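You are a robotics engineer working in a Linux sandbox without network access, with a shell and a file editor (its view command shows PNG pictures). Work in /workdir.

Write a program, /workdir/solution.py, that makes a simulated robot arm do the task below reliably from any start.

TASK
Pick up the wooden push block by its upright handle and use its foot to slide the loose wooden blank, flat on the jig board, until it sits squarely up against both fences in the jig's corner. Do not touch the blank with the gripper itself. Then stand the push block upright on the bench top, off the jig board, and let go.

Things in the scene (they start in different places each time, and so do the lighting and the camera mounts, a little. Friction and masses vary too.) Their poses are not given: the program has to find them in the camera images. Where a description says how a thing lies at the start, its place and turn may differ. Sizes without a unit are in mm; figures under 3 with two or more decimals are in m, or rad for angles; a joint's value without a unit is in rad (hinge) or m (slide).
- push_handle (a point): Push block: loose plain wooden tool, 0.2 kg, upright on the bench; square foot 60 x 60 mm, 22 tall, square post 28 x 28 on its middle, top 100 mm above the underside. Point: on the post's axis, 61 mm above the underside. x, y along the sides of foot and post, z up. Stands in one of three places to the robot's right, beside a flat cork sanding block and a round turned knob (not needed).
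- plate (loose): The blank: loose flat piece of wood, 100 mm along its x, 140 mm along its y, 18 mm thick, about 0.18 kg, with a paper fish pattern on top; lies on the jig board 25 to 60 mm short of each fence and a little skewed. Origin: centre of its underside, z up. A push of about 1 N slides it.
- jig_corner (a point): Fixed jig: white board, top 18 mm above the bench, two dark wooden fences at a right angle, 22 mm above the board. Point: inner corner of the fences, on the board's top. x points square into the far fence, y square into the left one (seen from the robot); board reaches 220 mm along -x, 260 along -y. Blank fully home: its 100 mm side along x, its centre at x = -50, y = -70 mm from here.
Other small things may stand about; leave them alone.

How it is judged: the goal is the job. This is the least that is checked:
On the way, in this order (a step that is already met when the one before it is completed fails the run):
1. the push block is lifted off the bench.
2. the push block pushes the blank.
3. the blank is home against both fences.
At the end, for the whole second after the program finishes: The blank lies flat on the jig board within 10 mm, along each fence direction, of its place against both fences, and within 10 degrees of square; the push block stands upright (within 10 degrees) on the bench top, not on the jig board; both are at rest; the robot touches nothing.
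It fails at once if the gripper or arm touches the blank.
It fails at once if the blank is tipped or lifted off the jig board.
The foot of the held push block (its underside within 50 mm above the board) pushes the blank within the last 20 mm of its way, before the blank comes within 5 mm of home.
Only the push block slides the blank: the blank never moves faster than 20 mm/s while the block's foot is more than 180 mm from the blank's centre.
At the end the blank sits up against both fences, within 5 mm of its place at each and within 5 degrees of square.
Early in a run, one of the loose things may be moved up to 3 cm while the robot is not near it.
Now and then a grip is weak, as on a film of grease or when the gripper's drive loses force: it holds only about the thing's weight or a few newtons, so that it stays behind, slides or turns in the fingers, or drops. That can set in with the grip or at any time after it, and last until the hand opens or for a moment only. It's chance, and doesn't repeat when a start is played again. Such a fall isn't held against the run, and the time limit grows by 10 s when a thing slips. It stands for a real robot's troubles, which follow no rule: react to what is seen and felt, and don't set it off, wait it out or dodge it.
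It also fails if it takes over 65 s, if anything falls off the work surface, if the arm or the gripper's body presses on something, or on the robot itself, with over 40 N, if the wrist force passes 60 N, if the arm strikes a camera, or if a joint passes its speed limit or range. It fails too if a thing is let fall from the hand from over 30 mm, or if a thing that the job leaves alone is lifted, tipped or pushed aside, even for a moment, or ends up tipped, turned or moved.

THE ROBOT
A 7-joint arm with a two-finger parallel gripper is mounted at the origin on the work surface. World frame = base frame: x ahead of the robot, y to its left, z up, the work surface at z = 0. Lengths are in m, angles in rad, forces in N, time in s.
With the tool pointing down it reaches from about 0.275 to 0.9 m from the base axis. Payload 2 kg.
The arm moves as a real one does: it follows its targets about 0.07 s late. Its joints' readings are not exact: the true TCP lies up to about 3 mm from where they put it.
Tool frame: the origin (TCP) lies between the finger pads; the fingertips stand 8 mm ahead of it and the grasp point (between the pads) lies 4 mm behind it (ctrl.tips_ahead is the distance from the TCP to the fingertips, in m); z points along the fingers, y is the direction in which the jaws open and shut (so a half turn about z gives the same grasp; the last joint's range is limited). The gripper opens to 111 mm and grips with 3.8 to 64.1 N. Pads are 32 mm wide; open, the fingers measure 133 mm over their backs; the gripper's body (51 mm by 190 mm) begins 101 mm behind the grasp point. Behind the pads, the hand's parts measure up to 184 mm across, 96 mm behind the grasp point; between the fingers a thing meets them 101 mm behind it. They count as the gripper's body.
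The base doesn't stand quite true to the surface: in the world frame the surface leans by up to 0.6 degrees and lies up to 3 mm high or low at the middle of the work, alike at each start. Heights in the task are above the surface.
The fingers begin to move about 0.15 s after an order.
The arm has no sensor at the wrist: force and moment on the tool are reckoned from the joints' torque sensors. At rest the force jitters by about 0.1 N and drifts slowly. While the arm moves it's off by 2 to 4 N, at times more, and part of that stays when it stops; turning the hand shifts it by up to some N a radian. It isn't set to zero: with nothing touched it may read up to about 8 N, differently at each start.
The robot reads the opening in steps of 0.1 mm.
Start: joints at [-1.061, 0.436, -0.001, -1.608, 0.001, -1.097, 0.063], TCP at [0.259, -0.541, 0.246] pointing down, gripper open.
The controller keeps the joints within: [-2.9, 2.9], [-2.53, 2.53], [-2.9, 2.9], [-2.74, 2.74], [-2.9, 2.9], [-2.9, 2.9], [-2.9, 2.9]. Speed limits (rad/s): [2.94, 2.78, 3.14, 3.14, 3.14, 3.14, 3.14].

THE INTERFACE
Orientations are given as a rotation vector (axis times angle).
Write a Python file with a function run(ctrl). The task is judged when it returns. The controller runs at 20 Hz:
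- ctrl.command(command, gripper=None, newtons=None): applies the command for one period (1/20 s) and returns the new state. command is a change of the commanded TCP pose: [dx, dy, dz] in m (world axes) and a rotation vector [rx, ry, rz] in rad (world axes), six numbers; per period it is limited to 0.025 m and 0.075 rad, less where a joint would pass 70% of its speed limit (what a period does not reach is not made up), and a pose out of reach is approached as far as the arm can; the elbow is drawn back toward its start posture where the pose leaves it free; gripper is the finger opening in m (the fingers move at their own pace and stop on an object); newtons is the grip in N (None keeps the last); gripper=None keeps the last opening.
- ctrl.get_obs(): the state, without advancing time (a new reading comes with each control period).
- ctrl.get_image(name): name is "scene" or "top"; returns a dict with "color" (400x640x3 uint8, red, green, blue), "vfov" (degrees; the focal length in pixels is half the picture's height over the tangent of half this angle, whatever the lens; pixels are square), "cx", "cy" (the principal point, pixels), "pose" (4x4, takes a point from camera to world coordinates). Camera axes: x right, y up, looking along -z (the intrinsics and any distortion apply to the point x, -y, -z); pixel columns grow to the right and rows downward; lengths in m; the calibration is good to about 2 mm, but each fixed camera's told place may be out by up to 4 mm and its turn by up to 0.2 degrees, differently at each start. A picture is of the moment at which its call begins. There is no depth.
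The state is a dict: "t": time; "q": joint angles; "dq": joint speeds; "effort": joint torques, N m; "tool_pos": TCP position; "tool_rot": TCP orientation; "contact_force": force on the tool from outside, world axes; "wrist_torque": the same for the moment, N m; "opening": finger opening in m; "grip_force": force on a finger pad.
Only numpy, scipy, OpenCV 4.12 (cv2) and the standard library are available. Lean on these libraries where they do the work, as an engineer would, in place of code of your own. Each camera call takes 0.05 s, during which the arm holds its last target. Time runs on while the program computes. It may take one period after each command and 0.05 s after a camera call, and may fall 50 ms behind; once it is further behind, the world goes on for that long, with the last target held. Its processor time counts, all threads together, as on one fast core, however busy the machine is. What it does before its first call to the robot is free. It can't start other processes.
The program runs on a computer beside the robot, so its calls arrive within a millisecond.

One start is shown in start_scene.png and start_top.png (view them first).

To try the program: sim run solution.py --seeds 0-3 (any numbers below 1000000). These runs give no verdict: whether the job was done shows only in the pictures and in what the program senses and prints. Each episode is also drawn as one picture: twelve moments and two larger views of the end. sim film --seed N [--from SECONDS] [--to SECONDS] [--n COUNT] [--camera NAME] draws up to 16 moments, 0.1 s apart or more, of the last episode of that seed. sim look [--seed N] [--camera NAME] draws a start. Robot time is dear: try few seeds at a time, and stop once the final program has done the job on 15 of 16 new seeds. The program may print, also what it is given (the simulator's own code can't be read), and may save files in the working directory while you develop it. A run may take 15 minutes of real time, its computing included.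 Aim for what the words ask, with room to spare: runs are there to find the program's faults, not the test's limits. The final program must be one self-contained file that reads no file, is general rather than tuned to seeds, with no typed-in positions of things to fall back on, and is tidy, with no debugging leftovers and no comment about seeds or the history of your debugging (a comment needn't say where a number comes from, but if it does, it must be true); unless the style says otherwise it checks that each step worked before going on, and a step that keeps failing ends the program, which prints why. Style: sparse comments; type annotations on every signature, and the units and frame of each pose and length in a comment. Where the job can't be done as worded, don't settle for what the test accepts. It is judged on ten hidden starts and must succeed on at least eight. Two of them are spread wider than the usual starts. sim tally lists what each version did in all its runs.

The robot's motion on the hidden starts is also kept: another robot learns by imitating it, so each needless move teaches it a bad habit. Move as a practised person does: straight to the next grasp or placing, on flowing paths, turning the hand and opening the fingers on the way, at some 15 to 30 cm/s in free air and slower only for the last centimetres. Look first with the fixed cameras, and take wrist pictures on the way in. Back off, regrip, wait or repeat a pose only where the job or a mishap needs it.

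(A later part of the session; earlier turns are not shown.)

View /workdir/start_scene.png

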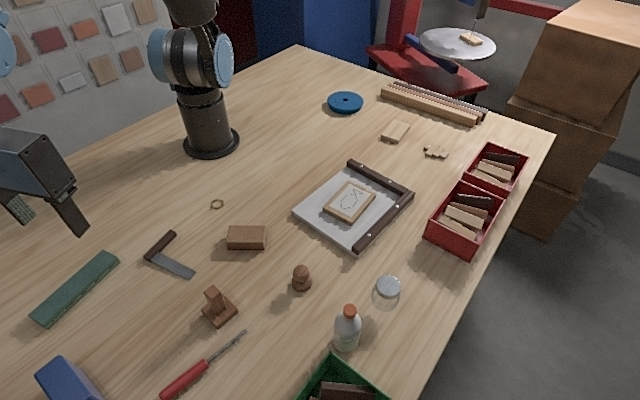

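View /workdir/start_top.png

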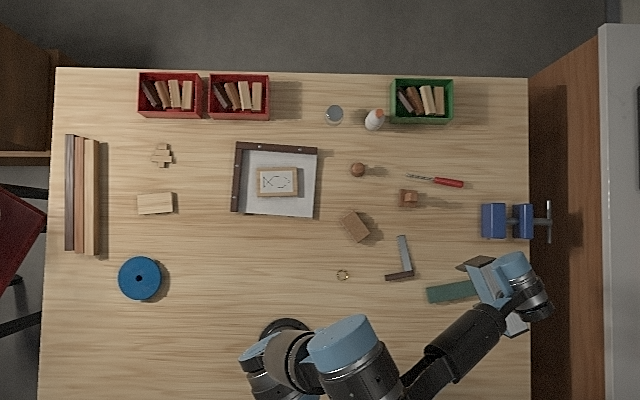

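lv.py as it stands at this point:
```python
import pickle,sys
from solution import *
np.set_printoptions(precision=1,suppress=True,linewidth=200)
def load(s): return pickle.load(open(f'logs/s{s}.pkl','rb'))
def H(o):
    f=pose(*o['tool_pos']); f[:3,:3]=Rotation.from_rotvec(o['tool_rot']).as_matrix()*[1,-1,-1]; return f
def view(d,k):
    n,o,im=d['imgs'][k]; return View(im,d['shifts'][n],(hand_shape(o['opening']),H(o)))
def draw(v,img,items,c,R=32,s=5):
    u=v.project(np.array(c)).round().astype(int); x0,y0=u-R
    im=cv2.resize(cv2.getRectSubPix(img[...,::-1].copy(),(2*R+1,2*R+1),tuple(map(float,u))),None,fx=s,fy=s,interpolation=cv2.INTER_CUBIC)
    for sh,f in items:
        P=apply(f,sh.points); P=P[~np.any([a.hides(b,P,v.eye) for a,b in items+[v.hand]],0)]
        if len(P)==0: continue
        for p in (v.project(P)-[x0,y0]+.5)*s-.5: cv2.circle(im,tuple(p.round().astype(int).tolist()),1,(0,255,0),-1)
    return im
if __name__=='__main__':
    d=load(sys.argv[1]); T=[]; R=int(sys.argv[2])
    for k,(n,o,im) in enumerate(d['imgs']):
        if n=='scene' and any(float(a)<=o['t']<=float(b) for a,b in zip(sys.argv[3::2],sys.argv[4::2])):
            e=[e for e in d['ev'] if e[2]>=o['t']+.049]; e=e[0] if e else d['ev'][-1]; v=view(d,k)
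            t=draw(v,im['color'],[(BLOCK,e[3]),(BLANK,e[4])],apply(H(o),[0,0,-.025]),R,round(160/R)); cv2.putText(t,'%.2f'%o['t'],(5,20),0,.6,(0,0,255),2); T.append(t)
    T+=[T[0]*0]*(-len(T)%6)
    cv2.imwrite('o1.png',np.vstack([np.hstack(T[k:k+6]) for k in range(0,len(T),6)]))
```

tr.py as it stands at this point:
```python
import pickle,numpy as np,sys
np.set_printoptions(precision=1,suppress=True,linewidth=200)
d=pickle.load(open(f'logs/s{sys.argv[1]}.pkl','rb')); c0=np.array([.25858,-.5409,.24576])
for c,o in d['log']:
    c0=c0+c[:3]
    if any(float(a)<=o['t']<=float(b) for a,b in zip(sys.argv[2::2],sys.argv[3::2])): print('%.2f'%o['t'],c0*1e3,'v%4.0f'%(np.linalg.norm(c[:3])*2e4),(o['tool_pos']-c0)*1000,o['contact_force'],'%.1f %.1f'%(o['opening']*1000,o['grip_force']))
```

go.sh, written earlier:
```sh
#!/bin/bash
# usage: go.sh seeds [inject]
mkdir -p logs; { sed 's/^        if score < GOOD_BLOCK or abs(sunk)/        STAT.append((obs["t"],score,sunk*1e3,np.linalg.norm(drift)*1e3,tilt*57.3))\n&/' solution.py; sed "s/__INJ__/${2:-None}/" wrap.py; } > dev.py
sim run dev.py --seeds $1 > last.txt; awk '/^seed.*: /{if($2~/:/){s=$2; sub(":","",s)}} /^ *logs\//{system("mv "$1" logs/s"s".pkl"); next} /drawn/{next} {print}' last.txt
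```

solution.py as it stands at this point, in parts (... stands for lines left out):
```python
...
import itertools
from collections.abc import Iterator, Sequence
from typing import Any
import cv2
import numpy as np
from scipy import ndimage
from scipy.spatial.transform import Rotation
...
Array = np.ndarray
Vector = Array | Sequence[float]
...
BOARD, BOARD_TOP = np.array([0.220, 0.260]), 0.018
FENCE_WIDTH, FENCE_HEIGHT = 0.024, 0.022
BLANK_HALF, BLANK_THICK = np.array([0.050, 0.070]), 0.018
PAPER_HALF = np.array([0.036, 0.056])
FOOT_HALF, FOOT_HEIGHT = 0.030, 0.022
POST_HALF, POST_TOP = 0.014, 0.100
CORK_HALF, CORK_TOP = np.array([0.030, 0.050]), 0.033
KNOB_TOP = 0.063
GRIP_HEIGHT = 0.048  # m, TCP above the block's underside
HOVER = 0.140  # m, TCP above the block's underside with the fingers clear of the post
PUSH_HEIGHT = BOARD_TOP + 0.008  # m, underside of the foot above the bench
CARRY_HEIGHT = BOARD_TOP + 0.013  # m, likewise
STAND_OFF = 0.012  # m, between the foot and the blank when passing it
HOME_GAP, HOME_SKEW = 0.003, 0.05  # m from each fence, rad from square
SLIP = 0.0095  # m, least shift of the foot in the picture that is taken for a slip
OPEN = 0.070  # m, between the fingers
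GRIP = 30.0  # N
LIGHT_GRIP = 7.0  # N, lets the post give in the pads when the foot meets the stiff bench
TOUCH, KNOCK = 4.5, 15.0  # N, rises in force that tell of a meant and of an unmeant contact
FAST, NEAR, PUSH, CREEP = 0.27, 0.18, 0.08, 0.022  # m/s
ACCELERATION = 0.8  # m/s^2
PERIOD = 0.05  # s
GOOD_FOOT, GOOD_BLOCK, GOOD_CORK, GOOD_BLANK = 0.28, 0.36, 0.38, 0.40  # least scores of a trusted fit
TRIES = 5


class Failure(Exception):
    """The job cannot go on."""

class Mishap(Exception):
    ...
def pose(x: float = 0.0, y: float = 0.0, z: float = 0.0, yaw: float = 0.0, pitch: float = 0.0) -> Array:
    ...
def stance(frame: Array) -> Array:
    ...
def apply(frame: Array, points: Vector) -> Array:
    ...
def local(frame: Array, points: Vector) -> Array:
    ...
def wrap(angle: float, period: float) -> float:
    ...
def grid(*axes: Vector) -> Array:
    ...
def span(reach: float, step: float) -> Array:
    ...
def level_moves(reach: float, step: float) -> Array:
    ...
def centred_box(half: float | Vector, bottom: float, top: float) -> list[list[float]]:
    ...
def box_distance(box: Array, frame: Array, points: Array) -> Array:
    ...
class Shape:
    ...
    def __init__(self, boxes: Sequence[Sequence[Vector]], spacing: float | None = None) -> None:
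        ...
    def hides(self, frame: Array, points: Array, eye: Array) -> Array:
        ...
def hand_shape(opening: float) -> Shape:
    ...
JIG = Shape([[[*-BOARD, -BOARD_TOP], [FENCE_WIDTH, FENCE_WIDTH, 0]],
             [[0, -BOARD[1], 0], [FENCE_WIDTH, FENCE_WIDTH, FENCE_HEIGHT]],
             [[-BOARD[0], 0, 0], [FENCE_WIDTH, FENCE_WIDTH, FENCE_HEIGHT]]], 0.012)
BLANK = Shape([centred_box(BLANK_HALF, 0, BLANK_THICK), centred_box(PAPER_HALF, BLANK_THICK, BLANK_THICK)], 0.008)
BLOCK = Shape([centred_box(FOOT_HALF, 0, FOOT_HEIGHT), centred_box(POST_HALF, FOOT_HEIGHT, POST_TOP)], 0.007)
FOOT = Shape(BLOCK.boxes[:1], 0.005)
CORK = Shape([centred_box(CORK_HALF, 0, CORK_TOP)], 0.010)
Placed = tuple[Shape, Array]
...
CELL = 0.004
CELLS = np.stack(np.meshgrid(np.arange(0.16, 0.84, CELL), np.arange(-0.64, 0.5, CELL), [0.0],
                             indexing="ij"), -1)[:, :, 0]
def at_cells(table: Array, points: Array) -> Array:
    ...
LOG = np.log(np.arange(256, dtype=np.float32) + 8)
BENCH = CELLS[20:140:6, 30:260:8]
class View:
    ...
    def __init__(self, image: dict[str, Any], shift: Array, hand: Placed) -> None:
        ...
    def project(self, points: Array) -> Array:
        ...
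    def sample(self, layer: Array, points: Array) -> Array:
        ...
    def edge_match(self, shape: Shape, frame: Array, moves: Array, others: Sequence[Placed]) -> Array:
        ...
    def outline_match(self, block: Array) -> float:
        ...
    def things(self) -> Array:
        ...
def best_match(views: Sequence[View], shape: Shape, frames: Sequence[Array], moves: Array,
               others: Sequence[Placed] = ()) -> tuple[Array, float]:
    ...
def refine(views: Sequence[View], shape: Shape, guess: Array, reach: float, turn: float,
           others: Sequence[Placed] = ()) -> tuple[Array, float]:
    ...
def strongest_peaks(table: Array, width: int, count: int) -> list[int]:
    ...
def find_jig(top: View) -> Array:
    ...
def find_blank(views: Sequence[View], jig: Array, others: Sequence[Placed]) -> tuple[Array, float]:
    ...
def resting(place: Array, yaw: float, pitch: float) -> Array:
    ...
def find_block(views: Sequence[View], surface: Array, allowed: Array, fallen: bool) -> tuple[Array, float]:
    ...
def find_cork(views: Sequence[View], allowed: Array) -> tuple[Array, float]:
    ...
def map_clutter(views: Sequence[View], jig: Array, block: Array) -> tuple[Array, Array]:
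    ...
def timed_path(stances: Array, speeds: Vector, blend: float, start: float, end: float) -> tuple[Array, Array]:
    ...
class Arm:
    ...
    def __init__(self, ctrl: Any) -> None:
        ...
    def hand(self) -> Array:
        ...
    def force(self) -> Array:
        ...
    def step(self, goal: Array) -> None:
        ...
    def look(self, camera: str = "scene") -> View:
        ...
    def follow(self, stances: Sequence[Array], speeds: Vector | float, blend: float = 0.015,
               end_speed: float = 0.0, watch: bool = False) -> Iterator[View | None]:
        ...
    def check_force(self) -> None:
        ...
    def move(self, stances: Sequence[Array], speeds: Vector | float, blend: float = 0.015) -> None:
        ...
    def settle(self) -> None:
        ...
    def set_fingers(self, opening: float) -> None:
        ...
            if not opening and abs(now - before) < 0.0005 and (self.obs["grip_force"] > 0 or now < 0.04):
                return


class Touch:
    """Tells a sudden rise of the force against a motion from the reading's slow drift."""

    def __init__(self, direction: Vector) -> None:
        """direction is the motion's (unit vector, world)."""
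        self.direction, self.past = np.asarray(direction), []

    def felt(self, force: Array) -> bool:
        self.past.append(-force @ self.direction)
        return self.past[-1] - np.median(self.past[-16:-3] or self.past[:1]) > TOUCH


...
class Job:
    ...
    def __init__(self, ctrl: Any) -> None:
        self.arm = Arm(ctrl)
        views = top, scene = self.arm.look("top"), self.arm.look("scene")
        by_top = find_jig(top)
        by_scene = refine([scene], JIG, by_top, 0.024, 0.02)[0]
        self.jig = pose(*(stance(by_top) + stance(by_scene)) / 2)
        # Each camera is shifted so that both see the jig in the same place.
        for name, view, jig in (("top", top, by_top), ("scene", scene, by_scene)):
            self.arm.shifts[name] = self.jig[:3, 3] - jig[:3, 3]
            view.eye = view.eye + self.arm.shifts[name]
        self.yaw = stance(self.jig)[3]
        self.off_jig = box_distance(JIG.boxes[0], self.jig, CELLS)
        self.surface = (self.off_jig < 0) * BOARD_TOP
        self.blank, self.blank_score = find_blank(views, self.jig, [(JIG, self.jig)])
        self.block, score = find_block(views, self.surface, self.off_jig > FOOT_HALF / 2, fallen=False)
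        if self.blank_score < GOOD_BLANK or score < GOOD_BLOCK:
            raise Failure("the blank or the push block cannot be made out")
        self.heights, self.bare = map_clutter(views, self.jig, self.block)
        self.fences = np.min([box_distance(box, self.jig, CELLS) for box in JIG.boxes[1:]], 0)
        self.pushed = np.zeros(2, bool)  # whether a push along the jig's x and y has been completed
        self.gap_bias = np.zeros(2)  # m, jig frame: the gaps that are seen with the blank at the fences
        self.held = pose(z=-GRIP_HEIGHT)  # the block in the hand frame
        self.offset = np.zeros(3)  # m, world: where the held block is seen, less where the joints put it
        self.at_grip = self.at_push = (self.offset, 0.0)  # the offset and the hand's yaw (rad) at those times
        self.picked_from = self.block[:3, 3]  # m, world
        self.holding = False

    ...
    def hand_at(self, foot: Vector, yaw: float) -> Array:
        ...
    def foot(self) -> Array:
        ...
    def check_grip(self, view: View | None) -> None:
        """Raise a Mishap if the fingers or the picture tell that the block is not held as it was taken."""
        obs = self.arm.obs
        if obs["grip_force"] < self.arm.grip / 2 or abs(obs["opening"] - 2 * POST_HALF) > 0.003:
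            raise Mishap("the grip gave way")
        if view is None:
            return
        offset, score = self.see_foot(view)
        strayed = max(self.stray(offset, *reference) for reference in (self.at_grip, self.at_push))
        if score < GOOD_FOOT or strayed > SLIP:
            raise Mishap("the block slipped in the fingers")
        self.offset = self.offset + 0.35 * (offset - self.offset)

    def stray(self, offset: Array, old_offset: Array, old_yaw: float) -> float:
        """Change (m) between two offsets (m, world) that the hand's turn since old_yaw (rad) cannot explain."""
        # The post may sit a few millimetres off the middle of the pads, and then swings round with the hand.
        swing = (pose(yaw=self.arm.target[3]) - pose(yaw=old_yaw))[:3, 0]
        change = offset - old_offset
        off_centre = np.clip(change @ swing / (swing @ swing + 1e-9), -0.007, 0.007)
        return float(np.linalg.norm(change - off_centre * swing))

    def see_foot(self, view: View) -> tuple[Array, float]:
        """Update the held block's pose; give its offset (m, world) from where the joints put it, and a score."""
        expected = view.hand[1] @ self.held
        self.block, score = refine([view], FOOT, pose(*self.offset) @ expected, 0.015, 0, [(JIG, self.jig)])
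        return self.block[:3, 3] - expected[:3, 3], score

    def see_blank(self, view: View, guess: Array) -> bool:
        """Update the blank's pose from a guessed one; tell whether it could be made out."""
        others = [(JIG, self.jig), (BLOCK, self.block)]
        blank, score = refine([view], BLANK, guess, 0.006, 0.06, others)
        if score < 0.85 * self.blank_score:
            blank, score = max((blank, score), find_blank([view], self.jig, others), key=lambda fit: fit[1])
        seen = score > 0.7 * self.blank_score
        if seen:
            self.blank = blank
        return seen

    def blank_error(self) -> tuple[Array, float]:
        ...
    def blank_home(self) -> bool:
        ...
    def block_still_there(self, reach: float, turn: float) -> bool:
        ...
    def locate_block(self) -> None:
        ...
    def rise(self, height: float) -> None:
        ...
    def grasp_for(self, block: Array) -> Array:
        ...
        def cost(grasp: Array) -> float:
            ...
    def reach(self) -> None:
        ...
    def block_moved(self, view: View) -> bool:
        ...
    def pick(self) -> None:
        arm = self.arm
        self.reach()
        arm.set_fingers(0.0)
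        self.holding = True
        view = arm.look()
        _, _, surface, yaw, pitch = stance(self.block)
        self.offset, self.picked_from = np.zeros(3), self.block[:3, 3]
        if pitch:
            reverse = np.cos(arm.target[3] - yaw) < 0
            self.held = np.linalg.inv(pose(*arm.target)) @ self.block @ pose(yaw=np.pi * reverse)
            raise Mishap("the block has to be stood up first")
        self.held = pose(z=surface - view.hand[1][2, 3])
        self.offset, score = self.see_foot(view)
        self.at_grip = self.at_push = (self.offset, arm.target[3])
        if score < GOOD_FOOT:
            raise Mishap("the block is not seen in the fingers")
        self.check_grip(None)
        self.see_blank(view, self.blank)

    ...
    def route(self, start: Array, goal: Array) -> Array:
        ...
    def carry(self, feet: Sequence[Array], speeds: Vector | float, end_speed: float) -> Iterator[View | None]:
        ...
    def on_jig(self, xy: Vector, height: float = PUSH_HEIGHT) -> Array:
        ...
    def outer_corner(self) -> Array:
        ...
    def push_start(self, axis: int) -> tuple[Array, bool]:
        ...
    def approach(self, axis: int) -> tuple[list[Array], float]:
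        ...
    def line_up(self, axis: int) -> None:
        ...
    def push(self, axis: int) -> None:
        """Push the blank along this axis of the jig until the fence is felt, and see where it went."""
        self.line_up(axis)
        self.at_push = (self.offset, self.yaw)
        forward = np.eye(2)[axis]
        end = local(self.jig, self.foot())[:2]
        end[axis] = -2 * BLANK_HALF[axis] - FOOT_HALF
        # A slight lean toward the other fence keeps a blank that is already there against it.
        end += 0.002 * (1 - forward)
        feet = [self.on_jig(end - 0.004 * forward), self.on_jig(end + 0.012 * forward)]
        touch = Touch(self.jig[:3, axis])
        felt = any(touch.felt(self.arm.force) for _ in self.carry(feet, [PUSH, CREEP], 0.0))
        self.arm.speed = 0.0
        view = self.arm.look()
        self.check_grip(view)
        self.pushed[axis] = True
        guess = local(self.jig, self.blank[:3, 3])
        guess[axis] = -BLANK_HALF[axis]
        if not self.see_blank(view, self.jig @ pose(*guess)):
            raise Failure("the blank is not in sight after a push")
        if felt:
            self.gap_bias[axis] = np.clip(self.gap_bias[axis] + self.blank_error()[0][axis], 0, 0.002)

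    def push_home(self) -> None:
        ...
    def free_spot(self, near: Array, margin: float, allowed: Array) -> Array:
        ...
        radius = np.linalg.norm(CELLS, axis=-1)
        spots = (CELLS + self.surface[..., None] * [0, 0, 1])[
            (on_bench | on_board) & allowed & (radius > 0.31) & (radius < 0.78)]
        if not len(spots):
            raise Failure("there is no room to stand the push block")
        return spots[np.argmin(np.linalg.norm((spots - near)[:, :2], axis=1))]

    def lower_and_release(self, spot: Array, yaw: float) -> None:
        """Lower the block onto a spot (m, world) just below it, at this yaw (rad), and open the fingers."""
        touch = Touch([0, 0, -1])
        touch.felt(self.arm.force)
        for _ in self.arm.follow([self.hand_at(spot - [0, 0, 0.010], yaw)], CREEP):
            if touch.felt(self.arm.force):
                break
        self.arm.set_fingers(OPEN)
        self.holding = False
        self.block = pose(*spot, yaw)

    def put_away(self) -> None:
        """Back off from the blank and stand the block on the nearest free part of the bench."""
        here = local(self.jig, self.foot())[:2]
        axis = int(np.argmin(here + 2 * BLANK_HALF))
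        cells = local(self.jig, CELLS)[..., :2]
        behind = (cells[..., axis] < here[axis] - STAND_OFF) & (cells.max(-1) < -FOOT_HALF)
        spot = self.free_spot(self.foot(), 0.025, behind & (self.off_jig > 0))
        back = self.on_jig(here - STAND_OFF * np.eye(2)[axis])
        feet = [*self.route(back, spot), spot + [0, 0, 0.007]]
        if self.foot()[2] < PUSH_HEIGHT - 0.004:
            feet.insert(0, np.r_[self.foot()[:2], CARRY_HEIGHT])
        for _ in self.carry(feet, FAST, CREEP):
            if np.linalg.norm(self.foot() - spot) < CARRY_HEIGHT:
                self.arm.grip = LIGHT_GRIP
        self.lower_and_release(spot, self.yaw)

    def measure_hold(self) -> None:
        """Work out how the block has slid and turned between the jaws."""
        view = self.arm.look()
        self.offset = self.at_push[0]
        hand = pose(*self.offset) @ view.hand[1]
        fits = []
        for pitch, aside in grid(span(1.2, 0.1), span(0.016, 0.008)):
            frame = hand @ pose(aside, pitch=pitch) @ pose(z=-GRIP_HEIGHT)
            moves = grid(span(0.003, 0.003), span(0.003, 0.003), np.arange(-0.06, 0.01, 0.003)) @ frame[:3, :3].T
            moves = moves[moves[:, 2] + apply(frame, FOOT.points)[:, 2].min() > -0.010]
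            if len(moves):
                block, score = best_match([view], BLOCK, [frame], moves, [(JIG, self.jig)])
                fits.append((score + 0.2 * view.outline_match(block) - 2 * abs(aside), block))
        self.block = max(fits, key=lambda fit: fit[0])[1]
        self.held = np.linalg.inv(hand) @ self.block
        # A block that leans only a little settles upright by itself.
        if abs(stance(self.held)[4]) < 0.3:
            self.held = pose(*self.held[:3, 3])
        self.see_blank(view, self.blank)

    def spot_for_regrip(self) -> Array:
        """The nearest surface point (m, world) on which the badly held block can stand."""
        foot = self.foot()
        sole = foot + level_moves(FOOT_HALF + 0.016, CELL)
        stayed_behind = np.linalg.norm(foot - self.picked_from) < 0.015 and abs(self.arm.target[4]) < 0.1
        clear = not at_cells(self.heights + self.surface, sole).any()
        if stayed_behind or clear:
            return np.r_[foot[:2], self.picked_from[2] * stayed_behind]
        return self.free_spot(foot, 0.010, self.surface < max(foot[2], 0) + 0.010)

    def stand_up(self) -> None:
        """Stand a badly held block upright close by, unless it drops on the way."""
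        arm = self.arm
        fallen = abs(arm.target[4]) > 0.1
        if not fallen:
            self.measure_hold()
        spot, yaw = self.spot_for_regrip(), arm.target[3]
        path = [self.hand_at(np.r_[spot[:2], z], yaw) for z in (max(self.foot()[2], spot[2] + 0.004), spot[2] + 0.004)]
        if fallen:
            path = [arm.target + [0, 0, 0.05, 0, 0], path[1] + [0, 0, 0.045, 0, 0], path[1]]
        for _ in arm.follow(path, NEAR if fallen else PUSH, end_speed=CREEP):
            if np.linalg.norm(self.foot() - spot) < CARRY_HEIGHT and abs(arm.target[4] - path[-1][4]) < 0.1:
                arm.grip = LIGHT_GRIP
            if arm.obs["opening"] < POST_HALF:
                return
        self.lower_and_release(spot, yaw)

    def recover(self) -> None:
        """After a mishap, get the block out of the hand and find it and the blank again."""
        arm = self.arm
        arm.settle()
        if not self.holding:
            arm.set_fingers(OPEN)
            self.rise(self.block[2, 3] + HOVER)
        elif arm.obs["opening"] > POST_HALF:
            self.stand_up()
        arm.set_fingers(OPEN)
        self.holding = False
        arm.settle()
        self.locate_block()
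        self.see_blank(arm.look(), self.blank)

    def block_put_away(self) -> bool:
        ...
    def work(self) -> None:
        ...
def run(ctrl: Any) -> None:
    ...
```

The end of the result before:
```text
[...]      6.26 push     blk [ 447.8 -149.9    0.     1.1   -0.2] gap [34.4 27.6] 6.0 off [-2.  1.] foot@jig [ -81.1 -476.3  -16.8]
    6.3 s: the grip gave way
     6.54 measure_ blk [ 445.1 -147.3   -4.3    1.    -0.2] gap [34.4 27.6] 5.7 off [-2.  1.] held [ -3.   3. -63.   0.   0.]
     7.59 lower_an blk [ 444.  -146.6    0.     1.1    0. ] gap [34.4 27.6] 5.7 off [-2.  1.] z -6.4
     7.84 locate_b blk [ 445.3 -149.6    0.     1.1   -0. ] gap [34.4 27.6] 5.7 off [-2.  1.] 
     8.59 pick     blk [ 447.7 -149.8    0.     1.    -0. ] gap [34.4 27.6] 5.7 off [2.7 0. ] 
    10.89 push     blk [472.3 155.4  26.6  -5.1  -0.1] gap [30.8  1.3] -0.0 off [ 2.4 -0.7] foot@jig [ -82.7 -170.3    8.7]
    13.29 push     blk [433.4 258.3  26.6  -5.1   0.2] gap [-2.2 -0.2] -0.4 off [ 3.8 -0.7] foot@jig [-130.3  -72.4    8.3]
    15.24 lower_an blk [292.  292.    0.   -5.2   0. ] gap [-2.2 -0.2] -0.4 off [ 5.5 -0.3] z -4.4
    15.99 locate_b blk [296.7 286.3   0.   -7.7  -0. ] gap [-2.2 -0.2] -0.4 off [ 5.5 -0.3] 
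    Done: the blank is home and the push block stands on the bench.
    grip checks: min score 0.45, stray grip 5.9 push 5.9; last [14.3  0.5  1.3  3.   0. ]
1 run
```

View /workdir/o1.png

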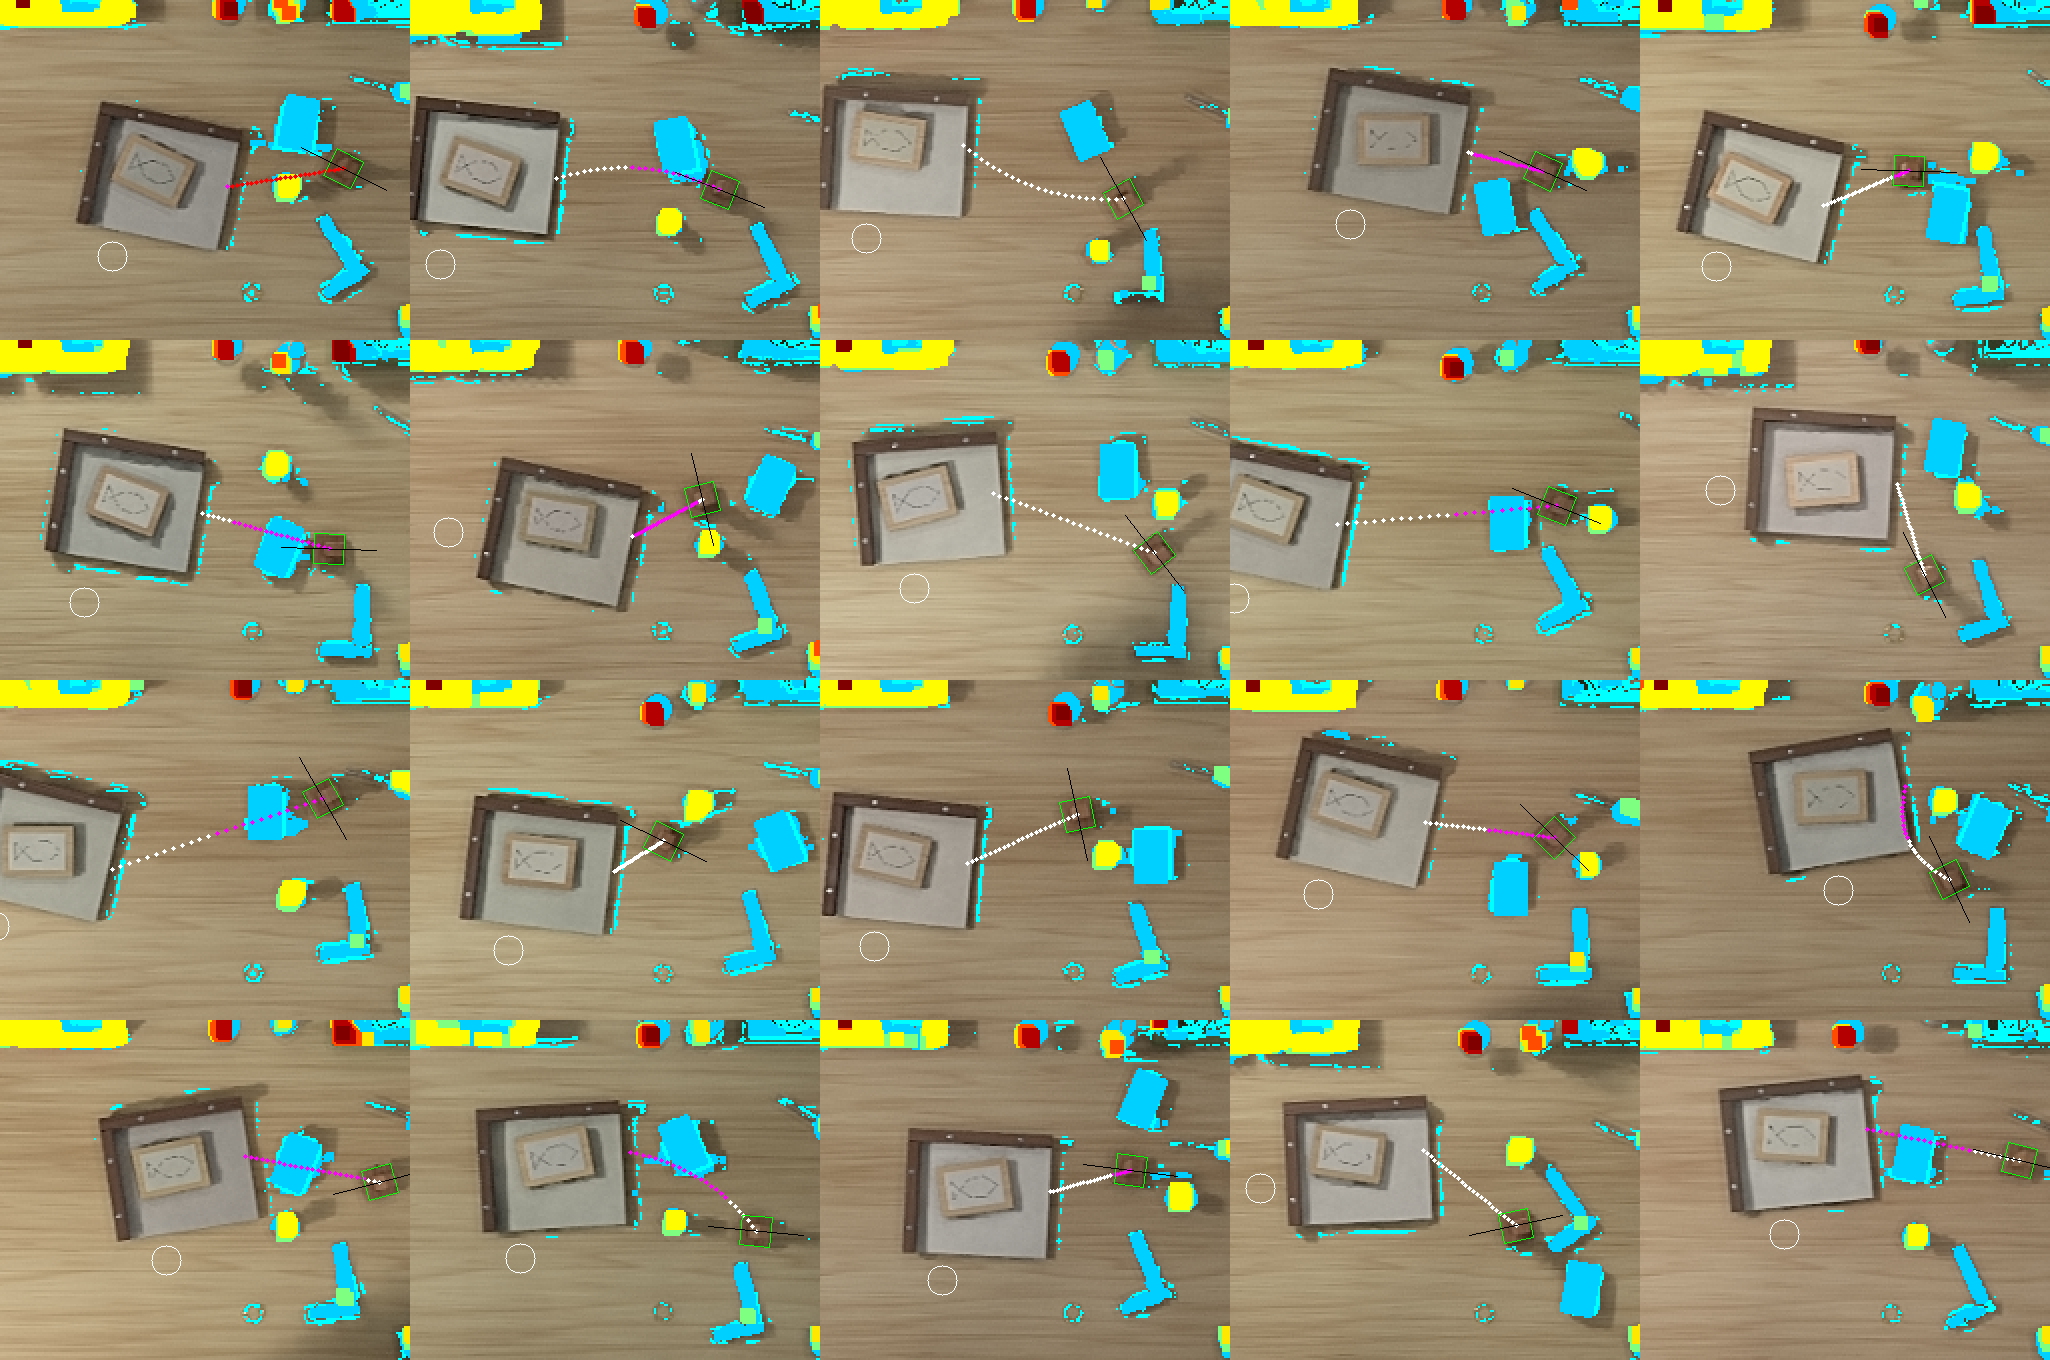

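```bash
cd /workdir; sim tally | tail -12; python3 lv.py 33 40 8.4 14.5; cp o1.png o2.png; python3 lv.py 26 54 6.6 10.2; python3 tr.py 32 6 6.4;  python3 tr.py 26 6.9 7.5
```

View /workdir/o2.png

View /workdir/o1.png

```text
version 6, dev.py: 6 runs, on seeds 2,8-12; peak wrist force 0 N, highest fall 0 mm, largest shift of a thing to be left alone 0 mm
version 7, dev.py: 6 runs, on seeds 2,8-12; peak wrist force 14 N, highest fall 1 mm, largest shift of a thing to be left alone 0 mm
version 8, cap.py: 32 runs, on seeds 16-47; peak wrist force 0 N, highest fall 0 mm, largest shift of a thing to be left alone 0 mm
version 9, dev.py: 1 runs, on seeds 26; peak wrist force 3 N, highest fall 0 mm, largest shift of a thing to be left alone 0 mm
version 10, dev.py: 1 runs, on seeds 29; peak wrist force 13 N, highest fall 0 mm, largest shift of a thing to be left alone 0 mm
version 11, dev.py: 1 runs, on seeds 43; peak wrist force 13 N, highest fall 0 mm, largest shift of a thing to be left alone 0 mm
version 12, dev.py: 1 runs, on seeds 28; peak wrist force 60 N, highest fall 27 mm, largest shift of a thing to be left alone 2 mm
version 13, dev.py: 1 runs, on seeds 26; peak wrist force 13 N, highest fall 24 mm, largest shift of a thing to be left alone 0 mm
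version 14, dev.py: 1 runs, on seeds 28; peak wrist force 15 N, highest fall 3 mm, largest shift of a thing to be left alone 0 mm
version 15, dev.py: 1 runs, on seeds 33; peak wrist force 17 N, highest fall 21 mm, largest shift of a thing to be left alone 0 mm
version 16, dev.py: 1 runs, on seeds 32; peak wrist force 13 N, highest fall 22 mm, largest shift of a thing to be left alone 0 mm
The program as it stands hasn't run.
6.01 [ 449.  -150.5   48. ] v   0 [ 0.5 -0.4  1.7] [ 4.2 -0.4 -0.7] 27.9 29.9
6.06 [ 449.  -150.5   48. ] v   0 [ 0.6 -0.4  1.8] [ 3.1 -0.4  0.3] 27.9 29.9
6.16 [ 449.  -150.5   49. ] v  20 [ 0.6 -0.4  0.6] [ 3.1 -0.6  2.8] 27.9 29.9
6.21 [ 449.  -150.5   52. ] v  60 [ 0.5 -0.4 -2.2] [ 3.7 -0.7  0.3] 27.9 16.8
6.26 [ 449.  -150.5   57. ] v 100 [-0.3 -0.2 -6. ] [ 4.1 -1.  -0.1] 27.9 12.8
6.31 [ 449.  -150.5   57. ] v   0 [-1.  -0.2 -3. ] [ 2.6 -0.   1.6] 27.9 12.4
6.36 [ 449.  -150.5   57. ] v   0 [-0.2 -0.4  0.1] [2.9 0.3 1.9] 27.9 12.4
6.93 [ 581.4 -323.4   91.7] v 204 [ -2.2 -11.7  -3.7] [ 1.4 -1.7 -3.4] 27.9 30.0
6.98 [ 585.1 -306.1   92.3] v 354 [ -3.6 -19.3  -0.6] [ 1.3 -3.1 -3.6] 27.9 30.0
7.08 [ 589.3 -286.3   92.3] v 405 [ -2.8 -17.3   2.8] [ 2.4 -2.5 -2.3] 27.9 30.0
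7.13 [ 592.1 -273.1   92.3] v 270 [ -3.1 -19.9   2.6] [ 2.1 -3.7 -1.9] 27.9 30.0
7.18 [ 594.9 -259.9   92.3] v 270 [ -3.6 -19.3   1.7] [ 1.2 -2.1 -3.8] 27.9 30.0
7.23 [ 599.1 -240.1   92.3] v 405 [ -5.3 -24.3   1. ] [ 1.  -1.9 -4.5] 27.9 30.0
7.33 [ 599.1 -240.1   92.3] v   0 [0.8 3.8 1. ] [ 2.7  2.5 -3.7] 27.9 30.0
7.38 [ 599.1 -240.1   92.3] v   0 [2.6 7.4 1.6] [ 3.3  0.6 -2.5] 27.9 30.0
7.43 [ 599.1 -240.1   92.3] v   0 [2.7 5.9 1.8] [ 2.7 -0.2 -3. ] 27.9 30.0
```

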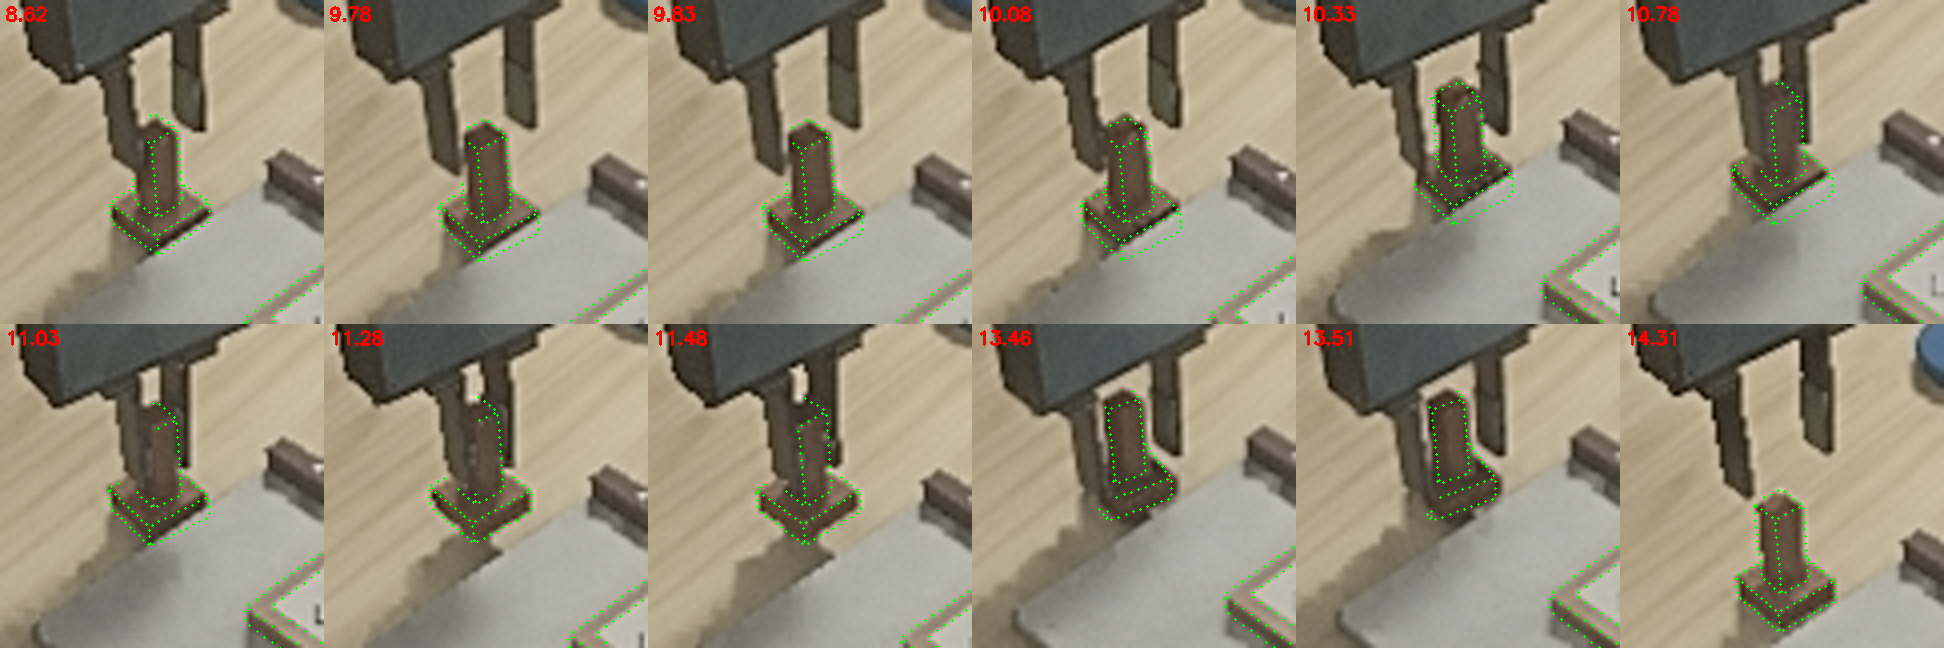

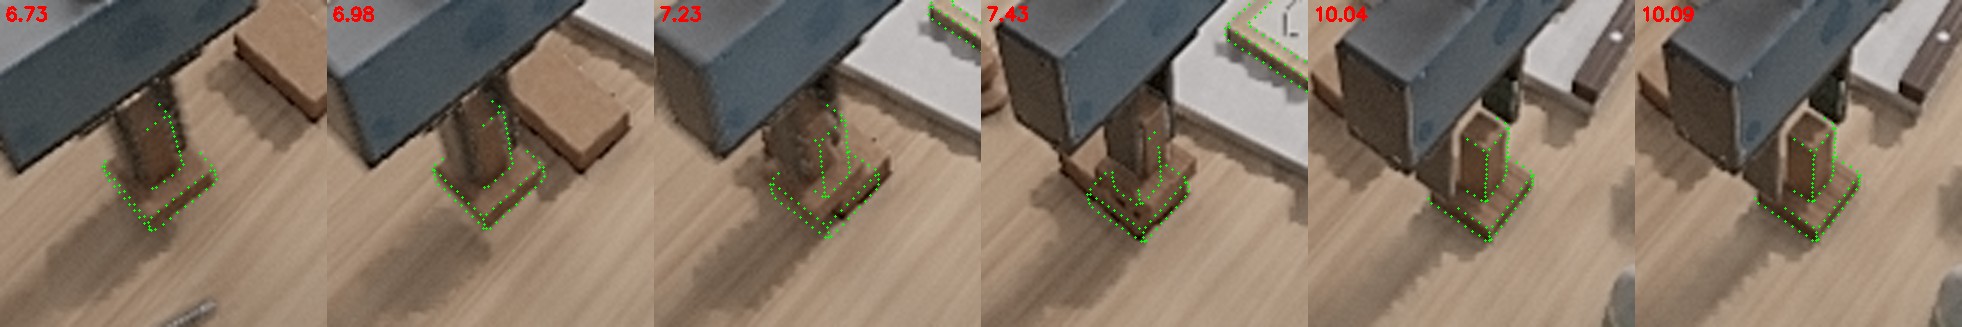

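```bash
cd /workdir; cat > tt.py <<'E'
from lv import *
import glob
A=[]
for s in sys.argv[1:]:
    d=load(s); 
    for k,(n,o,im) in enumerate(d['imgs']):
        i=[i for i,e in enumerate(d['ev']) if e[2]>=o['t']+.049]
        if not i or d['ev'][i[0]][0]!='check_grip' or o['opening']>.04: continue
        p=d['ev'][i[0]-1]; v=view(d,k); ex=pose(*p[5])@v.hand[1]@p[6]; oth=[(JIG,d['jig'])]
        b,sc=refine([v],FOOT,ex,.015,0,oth); b2,sn=refine([v],FOOT,ex,.003,0,oth); dr=np.linalg.norm((b-ex)[:2,3])*1e3
        A.append(sn)
        if dr>5.5 or sn<.38: print(s,'%5.2f'%o['t'],'far %.1f %.2f near %.1f %.2f'%(dr,sc,np.linalg.norm((b2-ex)[:2,3])*1e3,sn),'out %.2f %.2f'%(v.outline_match(b),v.outline_match(b2)))
print(len(A),np.percentile(A,[1,5,50])*100)
E
python3 tt.py 4 5 6 7 8 9 10 11 12 26 28 29 32 33 43
```

```text
5  7.86 far 5.9 0.54 near 5.9 0.54 out 0.41 0.41
5  8.76 far 6.4 0.51 near 1.1 0.52 out 0.35 0.33
7 11.70 far 9.4 0.48 near 3.3 0.39 out 0.07 0.05
7 14.82 far 14.8 0.43 near 3.3 0.22 out 0.22 0.17
12  9.56 far 18.0 0.42 near 3.5 0.45 out 0.39 0.56
12 10.81 far 6.9 0.46 near 2.3 0.47 out 0.50 0.54
26  3.17 far 17.4 0.51 near 5.8 0.37 out 0.57 0.31
26  5.98 far 21.5 0.50 near 6.4 0.33 out 0.54 0.34
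26  7.23 far 15.0 0.43 near 3.1 0.42 out 0.44 0.27
26 11.04 far 15.3 0.60 near 4.1 0.45 out 0.65 0.45
28  3.98 far 16.0 0.30 near 1.1 0.33 out 0.30 0.41
29  3.87 far 23.4 0.55 near 6.9 0.31 out 0.63 0.28
29  6.33 far 17.7 0.46 near 6.3 0.38 out 0.49 0.35
32  6.06 far 21.4 0.49 near 8.0 0.28 out 0.49 0.25
32  9.29 far 6.3 0.50 near 2.2 0.50 out 0.59 0.59
33 10.78 far 18.4 0.35 near 5.7 0.21 out 0.27 0.19
33 11.28 far 8.4 0.54 near 5.7 0.50 out 0.56 0.57
43  8.83 far 7.6 0.48 near 6.1 0.46 out 0.11 0.11
43 12.48 far 18.2 0.46 near 5.7 0.18 out 0.20 0.05
454 [32.1 43.7 52. ]
```

```bash
cd /workdir; python3 - <<'E'
s=open('solution.py').read()
def rep(a,b):
    global s
    assert s.count(a)==1,(s.count(a),a); s=s.replace(a,b)
a=s.index("    def see_foot"); b=s.index("    def see_blank")
s=s[:a]+'''    def see_foot(self, view: View, doubt: float) -> tuple[Array, float]:
        """Update the held block's pose; give its offset (m, world) from where the joints put it, and a score.

        A fit far from the last offset has to score better by doubt than one near it.
        """
        expected = view.hand[1] @ self.held
        near, far = (refine([view], FOOT, pose(*self.offset) @ expected, reach, 0, [(JIG, self.jig)])
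                     for reach in (0.003, 0.018))
        self.block, score = far if far[1] > near[1] + doubt else near
        return self.block[:3, 3] - expected[:3, 3], score

'''+s[b:]
rep("        offset, score = self.see_foot(view)","        offset, score = self.see_foot(view, 0.05)")
rep("self.offset, score = self.see_foot(view)","self.offset, score = self.see_foot(view, 0.02)")
rep("0.28, 0.36, 0.38, 0.40","0.25, 0.36, 0.38, 0.40")
a=s.index("    def lower_and_release"); b=s.index("    def put_away")
s=s[:a]+'''    def lower_and_release(self, spot: Array, yaw: float, speed: float, threshold: float) -> None:
        """Lower the block at a speed (m/s) and yaw (rad) onto a spot (m, world) and open the fingers.

        The hand stops at a force of threshold (N), or else a little below where the block must have landed.
        """
        touch = Touch([0, 0, -1], threshold)
        touch.felt(self.arm.force)
        for _ in self.arm.follow([self.hand_at(spot - [0, 0, 0.008], yaw)], speed):
            if touch.felt(self.arm.force):
                break
        self.arm.set_fingers(OPEN)
        self.holding = False
        self.block = pose(*spot, yaw)

'''+s[b:]
rep("self.lower_and_release(spot, self.yaw)","self.lower_and_release(spot, self.yaw, CREEP, TOUCH)")
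rep('''    def __init__(self, direction: Vector) -> None:
        """direction is the motion's (unit vector, world)."""
        self.direction, self.past = np.asarray(direction), []
''','''    def __init__(self, direction: Vector, threshold: float) -> None:
        """direction is the motion's (unit vector, world), threshold the rise that counts (N)."""
        self.direction, self.threshold = np.asarray(direction), threshold
        self.past: list[float] = []
''')
rep("or self.past[:1]) > TOUCH","or self.past[:1]) > self.threshold")
rep("Touch(self.jig[:3, axis])","Touch(self.jig[:3, axis], TOUCH)")
a=s.index("    def measure_hold"); b=s.index("    def recover")
s=s[:a]+'''    def measure_hold(self) -> None:
        """Work out how far the block has turned between the jaws, however far it has slid."""
        view = self.arm.look()
        self.offset = self.at_push[0]
        hand = pose(*self.offset) @ view.hand[1]
        fits = []
        for pitch, aside in grid(span(1.2, 0.1), span(0.016, 0.008)):
            frame = hand @ pose(aside, pitch=pitch) @ pose(z=-GRIP_HEIGHT)
            moves = grid(span(0.003, 0.003), span(0.003, 0.003), np.arange(-0.06, 0.01, 0.003)) @ frame[:3, :3].T
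            moves = moves[moves[:, 2] + apply(frame, FOOT.points)[:, 2].min() > -0.010]
            if len(moves):
                block, score = best_match([view], BLOCK, [frame], moves, [(JIG, self.jig)])
                fits.append((score + 0.2 * view.outline_match(block) - 2 * abs(aside) - 0.03 * abs(pitch), pitch, block))
        _, pitch, self.block = max(fits, key=lambda fit: fit[0])
        # A block that leans only a little settles upright by itself.
        self.held = pose(pitch=pitch * (abs(pitch) > 0.35)) @ pose(z=-GRIP_HEIGHT)
        self.see_blank(view, self.blank)

    def spot_for_regrip(self) -> Array:
        """The nearest surface point (m, world) on which the badly held block can stand."""
        foot = self.foot()
        if np.linalg.norm((foot - self.picked_from)[:2]) < 0.012 and abs(self.arm.target[4]) < 0.1:
            return np.r_[foot[:2], self.picked_from[2]]
        if not at_cells(self.heights + self.surface, foot + level_moves(FOOT_HALF + 0.016, CELL)).any():
            return foot * [1, 1, 0]
        # A block that has slid down beside the board cannot be moved onto it.
        over_board = box_distance(JIG.boxes[0], self.jig, foot) < FOOT_HALF and self.block[2, 3] > 0.008
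        return self.free_spot(foot, 0.010, (self.surface == 0) | over_board)

    def stand_up(self) -> None:
        """Stand a badly held block upright close by, unless it drops on the way."""
        arm = self.arm
        path = []
        if abs(arm.target[4]) > 0.1:
            path.append(arm.target + [0, 0, 0.05, 0, 0])
        else:
            self.measure_hold()
        spot, yaw = self.spot_for_regrip(), arm.target[3]
        path.append(self.hand_at(np.r_[spot[:2], max(self.foot()[2], spot[2] + 0.008) + 0.02 * len(path)], yaw))
        for _ in arm.follow(path, NEAR if len(path) > 1 else PUSH):
            if arm.obs["opening"] < POST_HALF:
                return
        # The hand goes all the way down, and a post that has slid out slides back between the pads.
        arm.grip = LIGHT_GRIP
        arm.settle()
        self.lower_and_release(spot, yaw, PUSH / 2, 2 * KNOCK)

'''+s[b:]
rep("""        self.held = pose(z=-GRIP_HEIGHT)  #""","""        self.held = pose(z=-GRIP_HEIGHT)  #""")
open('solution.py','w').write(s)
E
./go.sh 26 "dict(at=('line_up',1),delay=-.01,dur=99,kind='open',hide=1)"
./go.sh 34 "dict(at=('line_up',1),delay=.6,dur=.1,kind='open',gap=.029,hide=1)"
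./go.sh 44 "dict(at=('line_up',2),delay=1.4,dur=99,kind='open',gap=.0283,hide=1)"
./go.sh 2 "dict(at=('line_up',1),delay=1.25,dur=.5,kind='open',gap=.06,hide=0)"; sim tally | tail -5
```

```text
seed 26: ran (16.0 s, 0.35 s of it while the program computed)
  peaks (forces smoothed over 0.04 s; joint_speed as a share of its limit): {'wrist_N': 12.46, 'joint_speed': 0.26}
  printed:
     0.33 __init__ blk [ 556.7 -441.7    0.    76.2   -0. ] gap [31.5 40.5] -8.7 off [0. 0.] 
     2.73 pick     blk [ 554.4 -443.2    0.   -13.8   -0.1] gap [31.6 41.5] -9.1 off [-2.3 -1. ] 
     3.23 push     blk [ 574.2 -449.    42.1  -13.7   -0.4] gap [31.6 41.5] -9.1 off [-0.9 -1.5] foot@jig [-173.  -556.    27.1]
    3.2 s: the block slipped in the fingers
     3.55 measure_ blk [ 553.9 -432.4   -9.3  -13.1   -0.3] gap [31.6 41.5] -9.1 off [-2.3 -1. ] held [  0.   0. -48.  -0.  -0.]
     5.35 lower_an blk [ 556.2 -434.     0.   -13.2    0. ] gap [31.6 41.5] -9.1 off [-2.3 -1. ] z -8.1
     5.60 locate_b blk [ 556.2 -433.3    0.   -18.3   -0. ] gap [31.6 41.5] -9.1 off [-2.3 -1. ] 
     6.50 pick     blk [ 555.5 -434.7    0.   -18.3   -0.1] gap [31.6 41.5] -8.7 off [-1.  -0.7] 
     9.50 push     blk [614.8 -47.1  27.    5.9  -0.1] gap [37.  -0.9] 1.5 off [ 0.6 -0.5] foot@jig [ -78.5 -170.8    9. ]
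    12.00 push     blk [555.1  49.9  26.7   5.9   0.1] gap [0.  2.4] 0.4 off [ 2.7 -1.1] foot@jig [-128.7  -68.6    8.6]
    13.95 lower_an blk [408.   28.    0.    5.9   0. ] gap [0.  2.4] 0.4 off [3.6 0.4] z -4.4
    14.70 locate_b blk [408.3  23.7   0.    5.1  -0. ] gap [0.  2.4] 0.4 off [3.6 0.4] 
    Done: the blank is home and the push block stands on the bench.
    grip checks: min score 0.40, stray grip 18.9 push 18.9; last [13.   0.5  2.2  3.6  0. ]
1 run
seed 34: ran (15.56 s, 0.31 s of it while the program computed)
  peaks (forces smoothed over 0.04 s; joint_speed as a share of its limit): {'wrist_N': 13.05, 'joint_speed': 0.28}
  printed:
     0.31 __init__ blk [ 360.3 -245.     0.    19.1   -0. ] gap [43.3 30.8] 11.9 off [0. 0.] 
     2.71 pick     blk [ 358.7 -245.8    0.   -70.9   -0.1] gap [43.  31.1] 11.5 off [-1.7  0. ] 
     3.71 push     blk [ 414.2 -182.3   31.5  -43.9   -0. ] gap [43.  31.1] 11.5 off [-1.7 -0.6] foot@jig [-172.  -402.4   13.5]
    3.7 s: the block slipped in the fingers
     4.01 measure_ blk [ 397.6 -146.3   -5.7  -38.7   -0.1] gap [43.  31.1] 11.5 off [-1.7  0. ] held [  0.   0. -48.  -0.  -0.]
     5.61 lower_an blk [ 400.6 -148.4    0.   -39.2    0. ] gap [43.  31.1] 11.5 off [-1.7  0. ] z -7.3
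     5.86 locate_b blk [ 398.9 -152.1    0.   -40.    -0. ] gap [43.  31.1] 11.5 off [-1.7  0. ] 
     6.61 pick     blk [ 396.6 -155.9    0.   -40.1   -0.1] gap [43.  31.1] 11.5 off [-2.7 -3. ] 
     9.16 push     blk [463.5  85.9  26.8   4.2  -0.1] gap [39.5  0. ] -0.4 off [-1.4 -3. ] foot@jig [ -89.4 -168.8    8.9]
    11.61 push     blk [413.5 179.8  26.4   4.3   0.2] gap [ 0.  -0.7] 0.4 off [-3. -3.] foot@jig [-131.8  -70.6    8.4]
    13.51 lower_an blk [272.  152.    0.    4.3   0. ] gap [ 0.  -0.7] 0.4 off [-2.4 -3.4] z -3.4
    14.26 locate_b blk [275.  149.3   0.    6.8  -0. ] gap [ 0.  -0.7] 0.4 off [-2.4 -3.4] 
    Done: the blank is home and the push block stands on the bench.
    grip checks: min score 0.38, stray grip 27.0 push 27.0; last [12.6  0.4  1.   0.6  0. ]
1 run
seed 44: ran (19.87 s, 1.12 s of it while the program computed)
  peaks (forces smoothed over 0.04 s; joint_speed as a share of its limit): {'wrist_N': 14.33, 'joint_speed': 0.26}
  printed:
     0.33 __init__ blk [ 597. -336.    0.   83.   -0.] gap [53.7 28.9] -4.6 off [0. 0.] 
     2.98 pick     blk [ 597.2 -339.     0.    -7.    -0.1] gap [54.8 29.4] -4.9 off [ 0.3 -2.7] 
     5.78 push     blk [564.8  64.9  26.7  13.3  -0.1] gap [56.2 -1.5] -1.1 off [ 0.9 -1.3] foot@jig [-101.9 -168.3    8.8]
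     7.78 push     blk [471.3 127.8  26.8  13.2  -0.1] gap [56.2 -1.5] -1.1 off [ 1.  -1.5] foot@jig [-165.1  -69.4    8.8]
    7.8 s: the block slipped in the fingers
     8.11 measure_ blk [451.8 143.3   7.4  13.3  11.4] gap [55.4 -3.4] -0.4 off [ 1.  -1.1] held [  0.   0. -48.  -0.  -0.]
    10.86 lower_an blk [388.  128.    0.   13.3   0. ] gap [55.4 -3.4] -0.4 off [ 1.  -1.1] z -7.9
    12.82 locate_b blk [461.  141.   18.   12.9  -0. ] gap [55.4 -3.4] -0.4 off [ 1.  -1.1] 
    14.32 pick     blk [462.6 135.8  18.   12.9  -0.2] gap [55.8 -1.8] -0.7 off [ 0.7 -4.7] 
    15.88 push     blk [517.1 157.8  26.6  13.4   0.3] gap [ 0.  -2.6] 0.4 off [ 2.2 -3.6] foot@jig [-128.3  -66.6    8.3]
    17.77 lower_an blk [372.  128.    0.   13.3   0. ] gap [ 0.  -2.6] 0.4 off [ 2.1 -3.4] z -3.3
    18.52 locate_b blk [372.3 126.    0.   16.7  -0. ] gap [ 0.  -2.6] 0.4 off [ 2.1 -3.4] 
    Done: the blank is home and the push block stands on the bench.
    grip checks: min score 0.47, stray grip 14.6 push 18.6; last [16.9  0.6  2.3  2.8  0. ]
1 run
seed 2: ran (17.76 s, 0.36 s of it while the program computed)
  peaks (forces smoothed over 0.04 s; joint_speed as a share of its limit): {'wrist_N': 13.03, 'joint_speed': 0.26}
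  printed:
     0.32 __init__ blk [ 501.  -369.7    0.    63.3   -0. ] gap [40.3 33.4] -12.2 off [0. 0.] 
    1.47 moved [ 514.7 -358.7    0.    64.1   -0. ]
     2.72 pick     blk [ 512.8 -360.1    0.   -25.9   -0.1] gap [38.  36.3] -12.2 off [-1.7 -1. ] 
     4.22 push     blk [ 480.3 -205.9   73.7  -14.9   -0. ] gap [38.1 36. ] -12.2 off [ 0.9 -3.4] foot@jig [ -82.7 -260.    38.4]
    4.2 s: the grip gave way
     4.56 measure_ blk [ 461.6 -131.     6.1  -11.6    5.7] gap [38.8 35.8] -13.0 off [-1.7 -1. ] held [  0.   0. -48.  -0.  -0.]
     8.06 lower_an blk [ 388. -208.    0.  -12.    0.] gap [38.8 35.8] -13.0 off [-1.7 -1. ] z -7.3
     8.31 locate_b blk [ 399.3 -211.     0.   -15.4   -0. ] gap [38.8 35.8] -13.0 off [-1.7 -1. ] 
     9.11 pick     blk [ 396.9 -214.2    0.   -15.5   -0.1] gap [38.7 36.4] -12.6 off [-2.7 -2.7] 
    11.21 push     blk [488.5 -58.7  26.8 -11.9  -0.1] gap [41.2  1. ] 1.1 off [ 0.1 -2.8] foot@jig [ -84.  -171.9    8.8]
    13.81 push     blk [461.7  49.8  26.5 -12.    0.2] gap [-0.3 -0.8] 0.7 off [-1.7 -2.1] foot@jig [-131.2  -71.7    8.3]
    15.71 lower_an blk [324.  92.   0. -12.   0.] gap [-0.3 -0.8] 0.7 off [-0.1 -2.3] z -3.4
    16.46 locate_b blk [326.7  90.    0.  -13.7  -0. ] gap [-0.3 -0.8] 0.7 off [-0.1 -2.3] 
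    Done: the blank is home and the push block stands on the bench.
    grip checks: min score 0.50, stray grip 5.9 push 5.9; last [14.8  0.6  2.3  1.7  0. ]
1 run
version 17, dev.py: 1 runs, on seeds 26; peak wrist force 12 N, highest fall 0 mm, largest shift of a thing to be left alone 0 mm
version 18, dev.py: 1 runs, on seeds 34; peak wrist force 13 N, highest fall 0 mm, largest shift of a thing to be left alone 0 mm
version 19, dev.py: 1 runs, on seeds 44; peak wrist force 14 N, highest fall 2 mm, largest shift of a thing to be left alone 0 mm
version 20, dev.py: 1 runs, on seeds 2; peak wrist force 13 N, highest fall 31 mm, largest shift of a thing to be left alone 0 mm
The program as it stands hasn't run.
```

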